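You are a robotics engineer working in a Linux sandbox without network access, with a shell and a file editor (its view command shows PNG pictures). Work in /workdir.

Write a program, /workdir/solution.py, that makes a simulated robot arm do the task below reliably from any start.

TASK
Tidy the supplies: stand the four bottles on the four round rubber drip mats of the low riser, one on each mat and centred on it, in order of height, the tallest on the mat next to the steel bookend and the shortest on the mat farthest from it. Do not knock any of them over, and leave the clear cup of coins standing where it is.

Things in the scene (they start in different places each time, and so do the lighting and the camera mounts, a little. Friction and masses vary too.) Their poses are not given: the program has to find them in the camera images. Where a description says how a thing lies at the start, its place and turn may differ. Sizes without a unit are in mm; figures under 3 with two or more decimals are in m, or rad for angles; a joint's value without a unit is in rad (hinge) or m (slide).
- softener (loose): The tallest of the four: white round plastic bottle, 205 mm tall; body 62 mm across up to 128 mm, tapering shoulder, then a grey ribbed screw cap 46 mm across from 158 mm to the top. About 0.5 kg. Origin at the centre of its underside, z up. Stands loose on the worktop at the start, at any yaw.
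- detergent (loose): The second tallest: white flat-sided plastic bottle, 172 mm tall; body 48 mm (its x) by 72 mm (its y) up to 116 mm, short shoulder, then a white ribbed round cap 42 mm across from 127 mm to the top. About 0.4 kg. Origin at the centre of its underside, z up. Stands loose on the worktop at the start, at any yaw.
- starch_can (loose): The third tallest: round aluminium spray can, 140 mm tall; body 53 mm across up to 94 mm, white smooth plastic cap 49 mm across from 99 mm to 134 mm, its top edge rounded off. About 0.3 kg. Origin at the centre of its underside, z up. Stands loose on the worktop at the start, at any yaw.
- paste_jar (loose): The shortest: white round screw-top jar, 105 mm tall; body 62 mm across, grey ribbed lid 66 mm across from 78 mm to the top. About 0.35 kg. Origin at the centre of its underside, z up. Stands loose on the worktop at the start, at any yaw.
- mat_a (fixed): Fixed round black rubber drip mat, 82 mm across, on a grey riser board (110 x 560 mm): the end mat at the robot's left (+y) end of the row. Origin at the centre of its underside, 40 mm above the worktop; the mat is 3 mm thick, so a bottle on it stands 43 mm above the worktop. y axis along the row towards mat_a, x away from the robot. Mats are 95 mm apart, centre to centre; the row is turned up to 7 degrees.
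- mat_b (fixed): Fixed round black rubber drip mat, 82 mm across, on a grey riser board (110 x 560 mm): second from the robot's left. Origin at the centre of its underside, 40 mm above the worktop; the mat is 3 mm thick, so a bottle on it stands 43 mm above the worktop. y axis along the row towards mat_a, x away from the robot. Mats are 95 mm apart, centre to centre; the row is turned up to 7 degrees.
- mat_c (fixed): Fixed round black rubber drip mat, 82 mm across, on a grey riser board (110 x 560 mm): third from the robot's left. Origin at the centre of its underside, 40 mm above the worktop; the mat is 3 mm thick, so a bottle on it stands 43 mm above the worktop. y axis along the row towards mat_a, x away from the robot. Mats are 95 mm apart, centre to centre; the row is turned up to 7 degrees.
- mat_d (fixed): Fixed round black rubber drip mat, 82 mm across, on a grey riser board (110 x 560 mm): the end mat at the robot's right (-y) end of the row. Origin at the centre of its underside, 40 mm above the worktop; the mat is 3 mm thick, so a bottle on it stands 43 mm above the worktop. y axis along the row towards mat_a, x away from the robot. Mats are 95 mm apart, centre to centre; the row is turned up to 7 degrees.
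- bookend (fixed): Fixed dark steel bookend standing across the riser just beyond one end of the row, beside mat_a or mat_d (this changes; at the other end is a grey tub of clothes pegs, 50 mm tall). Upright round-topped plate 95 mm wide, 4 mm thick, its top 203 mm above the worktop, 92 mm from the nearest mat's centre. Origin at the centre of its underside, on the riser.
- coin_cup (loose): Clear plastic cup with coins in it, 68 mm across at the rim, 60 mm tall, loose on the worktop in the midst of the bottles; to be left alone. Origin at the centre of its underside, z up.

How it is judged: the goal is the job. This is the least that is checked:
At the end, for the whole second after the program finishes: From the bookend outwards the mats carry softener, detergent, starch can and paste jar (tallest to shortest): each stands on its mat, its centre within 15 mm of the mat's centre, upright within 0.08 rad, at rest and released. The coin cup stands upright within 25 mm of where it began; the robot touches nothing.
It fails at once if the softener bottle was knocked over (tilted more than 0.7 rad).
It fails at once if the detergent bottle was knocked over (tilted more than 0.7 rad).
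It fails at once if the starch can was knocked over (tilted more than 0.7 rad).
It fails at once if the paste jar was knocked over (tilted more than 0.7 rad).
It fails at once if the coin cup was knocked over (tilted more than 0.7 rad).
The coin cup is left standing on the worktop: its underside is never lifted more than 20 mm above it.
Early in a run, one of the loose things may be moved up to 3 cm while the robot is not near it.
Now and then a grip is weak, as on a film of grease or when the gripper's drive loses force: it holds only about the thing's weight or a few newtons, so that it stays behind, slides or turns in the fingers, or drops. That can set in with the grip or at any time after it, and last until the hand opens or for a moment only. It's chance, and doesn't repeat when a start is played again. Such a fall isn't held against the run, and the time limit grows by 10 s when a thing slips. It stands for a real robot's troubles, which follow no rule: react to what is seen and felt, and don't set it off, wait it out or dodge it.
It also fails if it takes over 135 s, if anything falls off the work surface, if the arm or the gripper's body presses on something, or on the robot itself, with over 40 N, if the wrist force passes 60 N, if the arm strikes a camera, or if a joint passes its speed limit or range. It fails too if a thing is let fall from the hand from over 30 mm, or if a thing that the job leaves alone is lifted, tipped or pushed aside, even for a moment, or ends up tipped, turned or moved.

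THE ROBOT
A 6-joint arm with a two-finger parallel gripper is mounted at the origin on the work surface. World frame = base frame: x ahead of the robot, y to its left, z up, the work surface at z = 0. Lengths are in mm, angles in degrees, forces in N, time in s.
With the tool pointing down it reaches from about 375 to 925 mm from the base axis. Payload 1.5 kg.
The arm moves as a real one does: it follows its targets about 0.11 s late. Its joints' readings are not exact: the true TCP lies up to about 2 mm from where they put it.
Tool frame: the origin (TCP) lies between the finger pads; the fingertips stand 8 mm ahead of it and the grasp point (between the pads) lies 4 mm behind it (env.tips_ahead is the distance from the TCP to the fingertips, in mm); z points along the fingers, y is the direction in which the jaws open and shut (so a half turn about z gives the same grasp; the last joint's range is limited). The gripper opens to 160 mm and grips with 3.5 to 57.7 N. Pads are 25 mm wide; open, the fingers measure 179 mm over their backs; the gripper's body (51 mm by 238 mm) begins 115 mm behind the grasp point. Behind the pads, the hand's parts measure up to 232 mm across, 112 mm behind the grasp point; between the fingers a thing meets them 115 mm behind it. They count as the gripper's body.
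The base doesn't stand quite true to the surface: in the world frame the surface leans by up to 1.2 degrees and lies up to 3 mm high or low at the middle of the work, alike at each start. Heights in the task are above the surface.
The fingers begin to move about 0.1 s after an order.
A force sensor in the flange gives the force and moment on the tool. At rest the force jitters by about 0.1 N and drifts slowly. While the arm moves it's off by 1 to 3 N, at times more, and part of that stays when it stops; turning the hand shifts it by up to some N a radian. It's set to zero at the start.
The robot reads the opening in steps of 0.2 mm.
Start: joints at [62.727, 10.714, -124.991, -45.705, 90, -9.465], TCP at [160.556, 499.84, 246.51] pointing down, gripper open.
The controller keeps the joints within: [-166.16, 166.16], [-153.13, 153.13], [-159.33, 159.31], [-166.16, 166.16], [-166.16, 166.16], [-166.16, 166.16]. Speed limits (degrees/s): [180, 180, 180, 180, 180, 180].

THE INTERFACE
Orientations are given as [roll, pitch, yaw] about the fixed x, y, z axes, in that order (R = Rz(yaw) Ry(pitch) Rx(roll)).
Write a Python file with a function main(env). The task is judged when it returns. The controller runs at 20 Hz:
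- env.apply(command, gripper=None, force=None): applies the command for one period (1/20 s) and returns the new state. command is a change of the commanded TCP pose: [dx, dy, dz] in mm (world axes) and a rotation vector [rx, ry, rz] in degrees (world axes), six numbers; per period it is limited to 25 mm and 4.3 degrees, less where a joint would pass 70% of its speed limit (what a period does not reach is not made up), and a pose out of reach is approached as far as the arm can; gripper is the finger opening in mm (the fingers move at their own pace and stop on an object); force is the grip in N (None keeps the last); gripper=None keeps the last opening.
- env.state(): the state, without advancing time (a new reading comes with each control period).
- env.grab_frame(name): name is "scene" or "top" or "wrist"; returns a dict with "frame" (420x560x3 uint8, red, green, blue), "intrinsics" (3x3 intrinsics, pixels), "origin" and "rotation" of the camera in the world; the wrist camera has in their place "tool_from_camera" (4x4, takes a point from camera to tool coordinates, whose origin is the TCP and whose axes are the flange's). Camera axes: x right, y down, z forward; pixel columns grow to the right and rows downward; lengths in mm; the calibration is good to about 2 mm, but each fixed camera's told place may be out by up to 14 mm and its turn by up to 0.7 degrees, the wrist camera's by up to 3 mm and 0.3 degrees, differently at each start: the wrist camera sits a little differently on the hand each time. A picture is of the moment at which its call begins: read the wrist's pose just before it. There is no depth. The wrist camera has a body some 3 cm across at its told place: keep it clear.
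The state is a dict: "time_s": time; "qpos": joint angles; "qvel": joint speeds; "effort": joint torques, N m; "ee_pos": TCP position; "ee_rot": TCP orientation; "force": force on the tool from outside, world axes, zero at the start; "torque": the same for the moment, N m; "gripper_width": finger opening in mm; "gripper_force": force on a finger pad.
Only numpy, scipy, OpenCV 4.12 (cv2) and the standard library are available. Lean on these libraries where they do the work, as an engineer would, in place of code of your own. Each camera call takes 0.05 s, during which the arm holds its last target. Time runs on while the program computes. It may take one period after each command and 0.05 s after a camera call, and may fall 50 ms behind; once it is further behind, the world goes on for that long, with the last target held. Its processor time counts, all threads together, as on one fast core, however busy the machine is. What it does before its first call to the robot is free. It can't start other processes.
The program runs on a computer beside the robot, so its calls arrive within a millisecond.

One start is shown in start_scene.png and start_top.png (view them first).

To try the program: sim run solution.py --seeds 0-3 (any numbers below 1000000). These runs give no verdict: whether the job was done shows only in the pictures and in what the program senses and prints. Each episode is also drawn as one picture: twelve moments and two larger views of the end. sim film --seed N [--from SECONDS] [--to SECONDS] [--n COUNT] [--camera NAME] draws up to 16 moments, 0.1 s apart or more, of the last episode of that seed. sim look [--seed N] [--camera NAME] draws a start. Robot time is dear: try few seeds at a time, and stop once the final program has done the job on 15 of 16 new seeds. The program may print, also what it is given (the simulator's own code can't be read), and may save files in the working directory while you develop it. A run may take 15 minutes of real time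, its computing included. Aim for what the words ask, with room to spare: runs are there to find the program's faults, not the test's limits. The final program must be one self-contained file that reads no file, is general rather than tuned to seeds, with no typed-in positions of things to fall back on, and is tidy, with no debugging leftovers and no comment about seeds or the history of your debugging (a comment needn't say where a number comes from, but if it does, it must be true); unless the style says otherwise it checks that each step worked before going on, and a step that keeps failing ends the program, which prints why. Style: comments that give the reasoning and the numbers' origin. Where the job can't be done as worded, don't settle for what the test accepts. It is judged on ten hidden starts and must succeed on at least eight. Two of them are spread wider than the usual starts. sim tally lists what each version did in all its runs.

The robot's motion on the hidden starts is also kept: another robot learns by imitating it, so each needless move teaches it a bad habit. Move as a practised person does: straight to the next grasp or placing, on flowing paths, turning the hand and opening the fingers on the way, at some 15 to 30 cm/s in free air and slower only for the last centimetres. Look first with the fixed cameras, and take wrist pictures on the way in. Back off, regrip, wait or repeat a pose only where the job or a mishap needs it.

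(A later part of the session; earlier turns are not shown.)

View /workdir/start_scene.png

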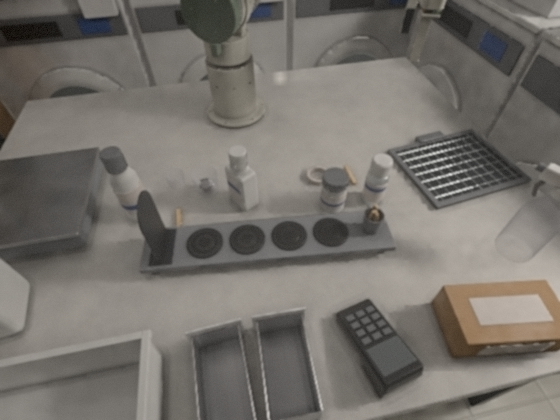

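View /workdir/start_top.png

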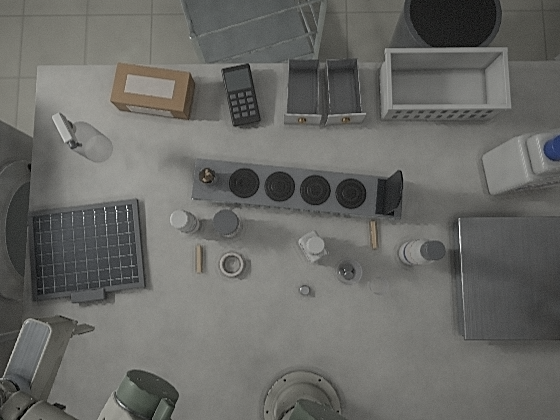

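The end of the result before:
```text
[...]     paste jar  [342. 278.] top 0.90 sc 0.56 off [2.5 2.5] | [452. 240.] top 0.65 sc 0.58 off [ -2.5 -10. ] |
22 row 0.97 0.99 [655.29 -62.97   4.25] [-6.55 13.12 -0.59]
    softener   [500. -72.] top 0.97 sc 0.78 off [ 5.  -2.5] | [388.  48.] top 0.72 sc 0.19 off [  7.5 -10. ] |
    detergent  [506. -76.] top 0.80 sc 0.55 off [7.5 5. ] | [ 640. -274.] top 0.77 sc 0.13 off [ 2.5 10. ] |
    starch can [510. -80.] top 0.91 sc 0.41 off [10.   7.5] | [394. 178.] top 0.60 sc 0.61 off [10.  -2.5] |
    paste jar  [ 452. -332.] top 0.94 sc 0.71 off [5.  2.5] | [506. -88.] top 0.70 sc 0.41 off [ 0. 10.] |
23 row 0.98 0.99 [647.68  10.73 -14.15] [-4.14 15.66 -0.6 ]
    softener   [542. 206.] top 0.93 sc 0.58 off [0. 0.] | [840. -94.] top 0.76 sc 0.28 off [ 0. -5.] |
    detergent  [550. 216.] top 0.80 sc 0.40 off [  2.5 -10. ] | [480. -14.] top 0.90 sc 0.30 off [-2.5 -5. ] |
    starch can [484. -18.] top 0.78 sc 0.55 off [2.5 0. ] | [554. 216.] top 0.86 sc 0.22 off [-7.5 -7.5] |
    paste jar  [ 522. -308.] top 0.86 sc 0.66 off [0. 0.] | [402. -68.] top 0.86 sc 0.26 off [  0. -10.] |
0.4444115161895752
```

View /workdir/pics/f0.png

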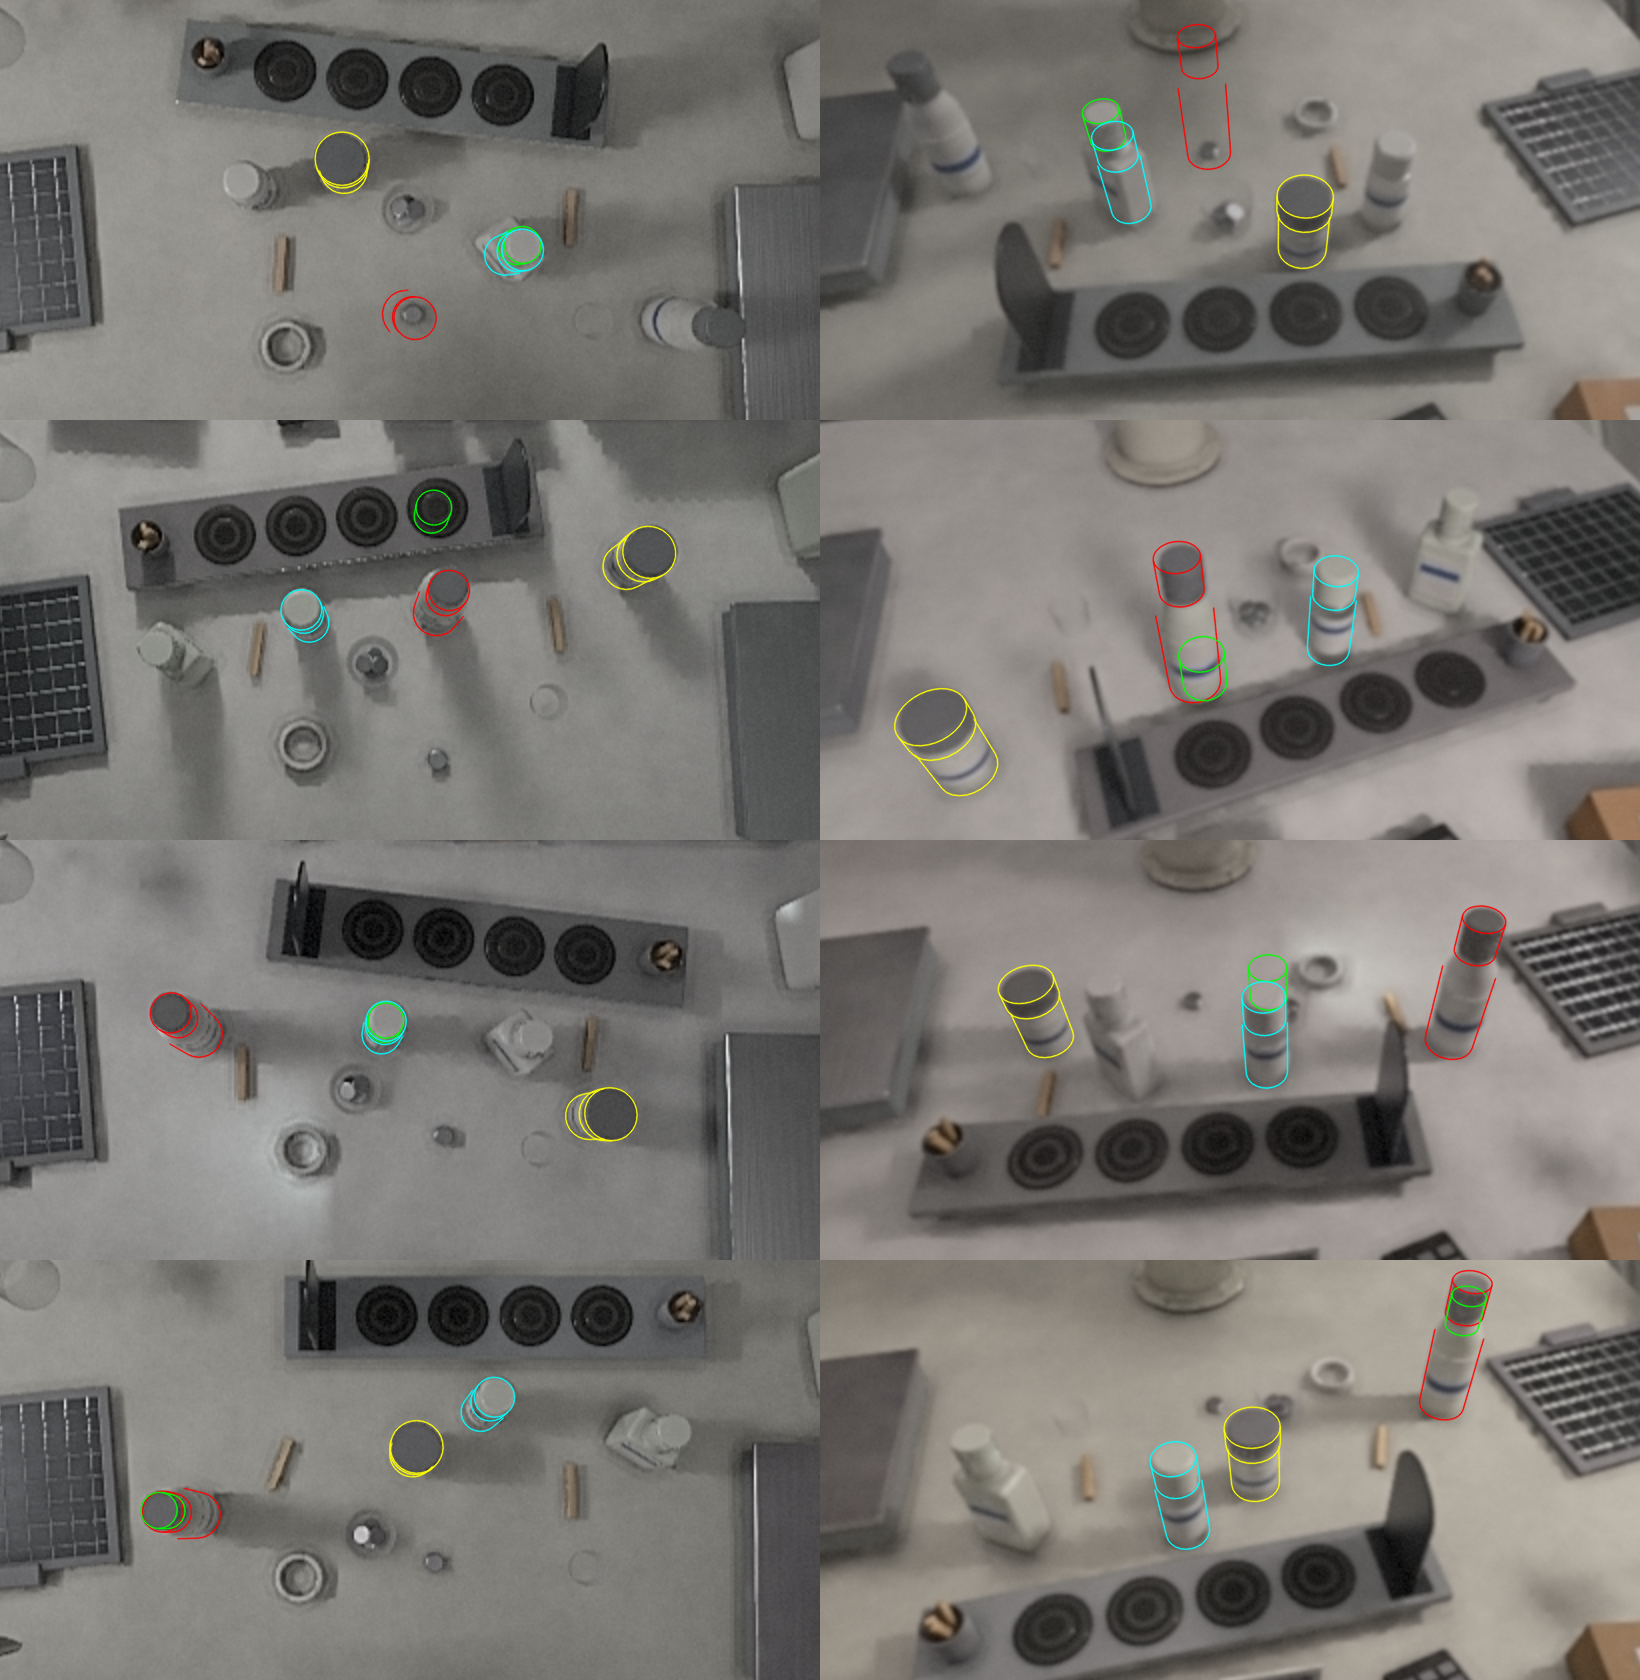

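```bash
cd /workdir; cat > probe.py <<'E'
import numpy as np, pickle
from scipy.spatial.transform import Rotation as Ro
def main(env):
    s=env.state(); log=[]; shots=[]
    P=np.array(s['ee_pos']); R=Ro.from_euler('xyz',s['ee_rot'],degrees=True)
    def step(p,r,g=None,f=None):
        nonlocal P,R
        s=env.apply(np.r_[p-P,(r*R.inv()).as_rotvec(degrees=True)],g,f); P,R=p,r
        log.append((P.copy(),R.as_euler('xyz',degrees=True),s))
    def shot():
        s=env.state(); shots.append((s,env.grab_frame('wrist')))
    def go(p,yaw,T,g=None,f=None,pics=0,hold=6):
        p0,r0=P,R; dr=(Ro.from_euler('xyz',[180,0,yaw],degrees=True)*R.inv()).as_rotvec(); n=int(T*20)
        for i in range(1,n+1):
            u=i/n; u=u*u*(3-2*u)
            step(p0+u*(np.array(p)-p0),Ro.from_rotvec(dr*u)*r0,g,f)
            if pics and i%pics==0: shot()
        for i in range(hold): step(P,R)
        shot()
    for i in range(6): step(P,R)
    go([430,330,250],90,1.8,pics=8)
    go([476,164,250],90,1.2,pics=8)
    go([486,-8,250],90,1.2,pics=8)
    go([544,-268,250],90,1.6,pics=8)
    go([544,-268,150],90,.8,g=100)
    go([544,-268,270],90,.8)
    go([610,60,270],90,1.8,pics=8)
    go([610,60,270],0,1.8,g=40,hold=20)
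    pickle.dump((log,shots),open('data/probe.pkl','wb'))
E
sim run probe.py --seeds 1; python3 - <<'E'
import pickle,cv2,numpy as np
np.set_printoptions(precision=2,suppress=True,linewidth=200)
log,shots=pickle.load(open('data/probe.pkl','rb'))
for i,(P,R,s) in enumerate(log):
    if i<52 or i%6==0: print('%.2f'%s['time_s'],P,s['ee_pos']-P,R,s['ee_rot'],s['force'],s['gripper_width'])
print(len(shots))
im=[cv2.convertScaleAbs(f['frame'][:,:,::-1],alpha=1.3) for s,f in shots]
im=[im[i] for i in (3,4,6,8,10,12,15,17,18,22,24,25)]
cv2.imwrite('pics/z.png',np.vstack([np.hstack(im[i*3:i*3+3]) for i in range(4)]))
E
```

View /workdir/pics/z.png

```text
seed 1: ran (17.0 s)
  peaks (forces smoothed over 0.04 s; joint_speed as a share of its limit): {'wrist_N': 4.03, 'joint_speed': 0.42}
seed 1 drawn, picture: /workdir/pics/film_29_1.png
1 run
0.05 [158.04 494.73 241.73] [-0.03 -0.04 -0.05] [-179.87    0.79   72.18] [-179.87    0.8    72.19] [-0.09 -0.08 -0.01] 159.98399999999998
0.10 [158.04 494.73 241.73] [-0.03 -0.03 -0.04] [-179.87    0.79   72.18] [-179.87    0.8    72.19] [ 0.19 -0.07 -0.03] 159.98399999999998
0.15 [158.04 494.73 241.73] [-0.01 -0.01  0.  ] [-179.87    0.79   72.18] [-179.87    0.79   72.18] [-0.02 -0.01 -0.01] 159.98399999999998
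0.20 [158.04 494.73 241.73] [-0.03 -0.02  0.02] [-179.87    0.79   72.18] [-179.87    0.79   72.19] [-0.21 -0.16 -0.3 ] 159.98399999999998
0.25 [158.04 494.73 241.73] [-0.01 -0.01  0.05] [-179.87    0.79   72.18] [-179.87    0.79   72.18] [-0.17 -0.03 -0.48] 159.98399999999998
0.30 [158.04 494.73 241.73] [-0.01 -0.    0.06] [-179.87    0.79   72.18] [-179.87    0.79   72.18] [-0.29 -0.09 -0.06] 159.98399999999998
0.35 [158.66 494.36 241.75] [-0.63  0.36  0.03] [-179.87    0.79   72.22] [-179.87    0.79   72.18] [-0.18  0.25  0.15] 159.98399999999998
0.40 [160.46 493.26 241.8 ] [-2.44  1.44 -0.  ] [-179.87    0.78   72.34] [-179.87    0.79   72.22] [ 0.01  0.16 -0.04] 159.98399999999998
0.45 [163.39 491.49 241.89] [-4.91  3.08  0.09] [-179.87    0.78   72.53] [-179.85    0.76   72.36] [-1.31  0.57  0.05] 159.98399999999998
0.50 [167.37 489.08 242.01] [-6.8   5.2   0.68] [-179.87    0.76   72.8 ] [-179.87    0.64   72.52] [-0.96  0.93  0.06] 159.98399999999998
0.55 [172.32 486.08 242.16] [-8.22  7.79  1.86] [-179.87    0.75   73.12] [-179.9     0.43   72.72] [-0.66  1.29  0.31] 159.98399999999998
0.60 [178.18 482.53 242.34] [-9.37 10.22  3.09] [-179.87    0.73   73.5 ] [-179.94    0.22   72.97] [-0.55  1.14 -0.04] 159.98399999999998
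0.65 [184.89 478.47 242.55] [-10.63  11.85   3.71] [-179.87    0.71   73.94] [-179.97    0.1    73.27] [-0.37  1.37 -0.48] 159.98399999999998
0.70 [192.36 473.94 242.77] [-12.24  12.78   3.63] [-179.87    0.69   74.43] [-179.96    0.1    73.64] [-0.57  0.59 -1.28] 159.98399999999998
0.80 [200.53 468.99 243.02] [-7.65  9.73  3.5 ] [-179.88    0.67   74.97] [179.93   0.14  74.09] [ 2.33 -1.62 -0.1 ] 159.98399999999998
0.85 [209.34 463.66 243.29] [-13.5   13.29   3.45] [-179.88    0.64   75.54] [-179.87    0.05   74.64] [-3.19  1.65 -0.12] 159.98399999999998
0.90 [218.7  457.99 243.57] [-16.1   15.01   3.52] [-179.88    0.61   76.16] [-179.91    0.02   75.16] [-0.91  1.34  0.18] 159.98399999999998
0.95 [228.55 452.02 243.87] [-17.49  16.05   3.48] [-179.88    0.58   76.8 ] [-179.93   -0.01   75.69] [-0.24  1.27 -0.11] 159.98399999999998
1.00 [238.82 445.8  244.19] [-18.75  16.63   3.4 ] [-179.88    0.55   77.48] [-179.93   -0.03   76.29] [-0.87  0.17  1.09] 159.98399999999998
1.05 [249.44 439.37 244.51] [-19.34  17.03   3.4 ] [-179.89    0.52   78.17] [-179.95   -0.05   76.9 ] [-0.99  0.3   0.77] 159.98399999999998
1.10 [260.34 432.77 244.84] [-19.98  17.4    3.41] [-179.89    0.49   78.89] [-179.96   -0.08   77.55] [-1.3   0.61 -0.46] 159.98399999999998
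1.15 [271.45 426.04 245.18] [-20.46  17.74   3.45] [-179.9     0.46   79.61] [-179.96   -0.12   78.23] [-1.29  0.17 -1.8 ] 159.98399999999998
1.25 [282.7  419.22 245.52] [-11.26  12.37   3.86] [-179.9     0.42   80.35] [179.88  -0.14  79.02] [ 4.48 -1.79  0.45] 159.98399999999998
1.30 [294.02 412.37 245.86] [-18.4   16.49   3.49] [-179.91    0.39   81.09] [-179.87   -0.28   79.82] [-3.46  2.94  1.42] 159.98399999999998
1.35 [305.34 405.51 246.21] [-21.14  17.57   3.05] [-179.91    0.36   81.83] [-179.88   -0.26   80.53] [-1.15  0.94  0.03] 159.98399999999998
1.40 [316.59 398.7  246.55] [-21.53  17.76   3.07] [-179.92    0.33   82.57] [-179.94   -0.28   81.18] [ 1.18  0.91 -0.93] 159.98399999999998
1.45 [327.7  391.97 246.89] [-21.62  18.     3.58] [-179.92    0.29   83.3 ] [-179.98   -0.36   81.91] [ 1.12  2.01 -0.65] 159.98399999999998
1.50 [338.6  385.36 247.22] [-20.76  17.77   3.92] [-179.93    0.26   84.01] [179.95  -0.41  82.58] [ 0.69  0.61 -0.38] 159.98399999999998
1.55 [349.22 378.93 247.54] [-20.3   17.44   3.93] [-179.94    0.23   84.71] [179.96  -0.44  83.28] [0.39 1.59 0.03] 159.98399999999998
1.60 [359.49 372.71 247.86] [-19.67  17.02   3.9 ] [-179.94    0.2    85.38] [179.96  -0.47  83.97] [-0.23  2.35 -1.37] 159.98399999999998
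1.70 [369.34 366.74 248.16] [-9.92 11.    4.13] [-179.95    0.17   86.03] [179.84  -0.43  84.78] [ 3.61 -2.03 -0.27] 159.98399999999998
1.75 [378.7  361.07 248.44] [-15.26  14.43   3.9 ] [-179.96    0.15   86.64] [-179.99   -0.59   85.49] [-2.37  2.74 -0.53] 159.98399999999998
1.80 [387.51 355.74 248.71] [-16.96  15.1    3.68] [-179.96    0.12   87.22] [-179.96   -0.59   86.12] [-1.58  2.47  0.82] 159.98399999999998
1.85 [395.68 350.79 248.96] [-15.98  14.39   3.63] [-179.97    0.1    87.75] [179.99  -0.56  86.63] [1.62 1.21 1.73] 159.98399999999998
1.90 [403.15 346.26 249.18] [-14.84  13.94   3.81] [-179.98    0.08   88.24] [179.97  -0.6   87.19] [1.12 1.42 0.81] 159.98399999999998
1.95 [409.85 342.2  249.39] [-12.93  12.86   3.94] [-179.98    0.06   88.68] [179.93  -0.61  87.67] [ 2.4   1.51 -0.56] 159.98399999999998
2.00 [415.72 338.65 249.57] [-11.27  11.8    3.9 ] [-179.99    0.04   89.06] [179.93  -0.63  88.13] [ 1.18  1.04 -0.32] 159.98399999999998
2.05 [420.67 335.65 249.72] [-9.52 10.69  3.86] [-179.99    0.03   89.39] [179.94  -0.64  88.55] [ 1.13  1.14 -0.02] 159.98399999999998
2.15 [424.65 333.24 249.84] [-3.06  6.65  3.98] [-180.      0.02   89.65] [179.89  -0.63  89.02] [ 2.51  0.74 -0.56] 159.98399999999998
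2.20 [427.58 331.47 249.93] [-4.2   7.76  3.97] [-180.      0.01   89.84] [179.96  -0.73  89.36] [ 0.38  1.78 -1.01] 159.98399999999998
2.25 [429.38 330.37 249.98] [-3.48  7.52  4.04] [-180.      0.     89.96] [179.97  -0.75  89.64] [ 1.34  2.14 -0.54] 159.98399999999998
2.30 [430. 330. 250.] [-0.99  6.2   4.27] [-180.    0.   90.] [179.92  -0.74  89.78] [ 1.94  1.15 -0.22] 159.98399999999998
2.35 [430. 330. 250.] [1.   5.48 4.55] [-180.    0.   90.] [179.89  -0.77  89.89] [ 1.4   1.37 -0.15] 159.98399999999998
2.40 [430. 330. 250.] [2.04 5.07 4.69] [-180.    0.   90.] [179.87  -0.77  89.94] [1.28 1.11 0.2 ] 159.98399999999998
2.45 [430. 330. 250.] [2.13 5.06 4.64] [-180.    0.   90.] [179.89  -0.78  89.99] [ 0.87  1.59 -0.23] 159.98399999999998
2.50 [430. 330. 250.] [1.95 5.14 4.57] [-180.    0.   90.] [179.91  -0.78  90.03] [ 0.42  1.75 -0.41] 159.98399999999998
2.55 [430. 330. 250.] [2.04 5.07 4.59] [-180.    0.   90.] [179.9   -0.78  90.03] [ 0.61  1.54 -0.38] 159.98399999999998
2.60 [430. 330. 250.] [2.05 5.1  4.62] [-180.    0.   90.] [179.9   -0.78  90.03] [ 0.53  1.5  -0.7 ] 159.98399999999998
2.70 [430.23 329.16 250.  ] [1.98 6.   4.77] [-180.    0.   90.] [179.88  -0.79  90.03] [ 0.51  1.52 -0.23] 159.98399999999998
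2.75 [430.91 326.73 250.  ] [1.31 8.45 4.79] [-180.    0.   90.] [179.89  -0.8   90.07] [ 0.49  1.82 -0.36] 159.98399999999998
2.80 [431.98 322.87 250.  ] [ 0.66 11.64  4.75] [-180.    0.   90.] [179.9   -0.82  90.12] [ 0.04  2.63 -0.13] 159.98399999999998
2.85 [433.41 317.7  250.  ] [ 0.19 14.49  4.68] [-180.    0.   90.] [179.91  -0.8   90.14] [1.25 2.23 0.28] 159.98399999999998
3.00 [439.46 295.87 250.  ] [-1.97 20.54  4.3 ] [-180.    0.   90.] [179.95  -0.76  90.1 ] [-0.2   1.65 -0.36] 159.98399999999998
3.35 [455.87 236.65 250.  ] [-3.24 26.1   4.96] [-180.    0.   90.] [179.88  -0.83  90.06] [-0.48  0.79 -0.72] 159.98399999999998
3.70 [470.84 182.61 250.  ] [-1.61 20.53  5.2 ] [-180.    0.   90.] [179.84  -0.85  90.05] [ 0.57  1.1  -1.28] 159.98399999999998
4.05 [476. 164. 250.] [2.57 5.26 4.84] [-180.    0.   90.] [179.87  -0.79  89.94] [ 0.68  1.33 -0.4 ] 159.98399999999998
4.40 [476.05 163.13 250.  ] [2.46 6.13 4.8 ] [-180.    0.   90.] [179.87  -0.81  90.02] [ 0.54  1.51 -0.43] 159.98399999999998
4.70 [478.06 128.64 250.  ] [ 1.42 21.35  4.75] [-180.    0.   90.] [179.88  -0.8   90.13] [ 1.48  1.14 -0.96] 159.98399999999998
5.05 [481.62  67.27 250.  ] [ 1.29 26.87  4.97] [-180.    0.   90.] [179.85  -0.8   90.08] [-0.51  1.53 -0.32] 159.98399999999998
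5.40 [484.88  11.29 250.  ] [ 1.99 20.97  5.33] [-180.    0.   90.] [179.76  -0.8   90.05] [ 0.5   0.65 -0.36] 159.98399999999998
5.75 [486.  -8. 250.] [2.44 5.31 5.  ] [-180.    0.   90.] [179.83  -0.78  89.94] [1.2  1.24 0.02] 159.98399999999998
6.10 [486.17  -8.75 250.  ] [2.32 6.03 4.8 ] [-180.    0.   90.] [179.87  -0.81  90.03] [0.62 1.41 0.33] 159.98399999999998
6.40 [493.11 -39.88 250.  ] [-0.65 20.15  4.84] [-180.    0.   90.] [179.86  -0.8   90.12] [0.64 3.1  0.55] 159.98399999999998
6.75 [ 506.94 -101.87  250.  ] [-2.66 28.21  4.63] [-180.    0.   90.] [179.89  -0.82  90.07] [1.31 2.1  0.31] 159.98399999999998
7.10 [ 523.06 -174.13  250.  ] [-3.2  29.78  3.93] [-180.    0.   90.] [179.96  -0.94  90.12] [-0.01  4.4   0.21] 159.98399999999998
7.45 [ 536.89 -236.12  250.  ] [-0.31 15.35  3.72] [-180.    0.   90.] [179.97  -0.76  89.81] [ 1.93 -1.92  0.93] 159.98399999999998
7.75 [ 543.83 -267.25  250.  ] [ 1.33 10.97  4.61] [-180.    0.   90.] [179.87  -0.78  89.98] [ 1.   -0.78  1.06] 159.98399999999998
8.10 [ 544. -268.  250.] [2.24 5.52 4.25] [-180.    0.   90.] [179.92  -0.84  90.03] [1.   1.04 0.26] 159.98399999999998
8.45 [ 544.   -268.    226.81] [ 4.61  3.95 21.84] [-180.    0.   90.] [179.49  -0.53  90.04] [1.93 1.22 1.59] 138.006
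8.75 [ 544.   -268.    173.19] [ 2.89  5.06 22.66] [-180.    0.   90.] [179.88  -0.8   90.03] [1.47 1.15 0.2 ] 100.386
9.05 [ 544. -268.  150.] [1.62 5.81 4.31] [-180.    0.   90.] [-179.85   -0.98   90.02] [ 1.72  1.07 -1.43] 99.99
9.40 [ 544.   -268.    151.35] [3.16 4.81 4.21] [-180.    0.   90.] [179.79  -0.73  90.03] [ 0.89  1.32 -0.21] 99.99
9.70 [ 544.   -268.    198.81] [  1.34   5.93 -17.51] [-180.    0.   90.] [-179.95   -0.91   90.01] [ 1.59  0.87 -0.29] 99.99
10.00 [ 544.   -268.    258.93] [  2.52   5.22 -11.14] [-180.    0.   90.] [179.72  -0.68  90.03] [ 1.99  1.69 -0.02] 99.99
10.30 [ 544. -268.  270.] [2.59 5.11 6.24] [-180.    0.   90.] [179.7   -0.67  90.02] [ 2.23  0.43 -0.08] 99.99
10.65 [ 545.3  -261.55  270.  ] [ 0.7  -0.83  3.99] [-180.    0.   90.] [179.97  -0.83  89.91] [1.14 0.41 0.19] 99.99
11.00 [ 554.31 -216.75  270.  ] [ 0.35 -5.64  4.69] [-180.    0.   90.] [179.85  -0.91  90.2 ] [ 1.75  2.94 -0.2 ] 99.99
11.30 [ 568.83 -144.62  270.  ] [ -2.68 -20.81   4.89] [-180.    0.   90.] [179.88  -0.78  89.99] [0.47 1.79 0.11] 99.99
11.65 [585.17 -63.38 270.  ] [ -3.34 -22.64   5.36] [-180.    0.   90.] [179.84  -0.74  89.93] [ 0.79 -1.    0.33] 99.99
12.00 [599.69   8.75 270.  ] [ -2.12 -17.99   5.15] [-180.    0.   90.] [179.83  -0.64  89.86] [ 2.42 -3.13 -0.86] 99.99
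12.35 [608.7   53.55 270.  ] [ 1.11 -0.77  4.82] [-180.    0.   90.] [179.84  -0.84  90.15] [ 1.96  2.82 -0.54] 99.99
12.65 [610.  60. 270.] [2.49 4.65 4.75] [-180.    0.   90.] [179.87  -0.77  89.99] [0.83 1.51 0.5 ] 99.99
13.00 [610.  60. 270.] [2.45 4.63 4.72] [-180.      0.     88.23] [179.89  -0.78  89.54] [0.91 0.04 0.45] 95.634
13.30 [610.  60. 270.] [2.89 4.97 5.08] [-180.      0.     75.94] [179.89  -0.8   80.94] [0.88 1.08 0.37] 42.768
13.60 [610.  60. 270.] [2.8  5.1  4.57] [-180.      0.     56.15] [179.95  -0.8   63.24] [-0.6  -1.08 -0.19] 39.995999999999995
13.90 [610.  60. 270.] [2.77 5.12 4.34] [-180.      0.     33.85] [179.97  -0.75  41.35] [-1.83 -0.84 -0.14] 39.995999999999995
14.20 [610.  60. 270.] [2.77 5.14 4.36] [-180.      0.     14.06] [179.95  -0.72  20.26] [-3.01 -0.64  0.94] 39.995999999999995
14.50 [610.  60. 270.] [2.73 5.16 4.43] [-180.      0.      1.77] [179.93  -0.71   4.99] [-5.2   0.69 -1.04] 39.995999999999995
14.80 [610.  60. 270.] [2.77 5.1  4.52] [180.   0.   0.] [179.9   -0.74   0.08] [-4.93  0.02 -0.08] 39.995999999999995
15.10 [610.  60. 270.] [2.55 5.12 4.75] [180.   0.   0.] [179.88  -0.78   0.01] [-4.95 -0.43  0.06] 39.995999999999995
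15.40 [610.  60. 270.] [2.52 5.11 4.78] [180.   0.   0.] [179.87  -0.79   0.01] [-4.8   0.01 -0.11] 39.995999999999995
26
```

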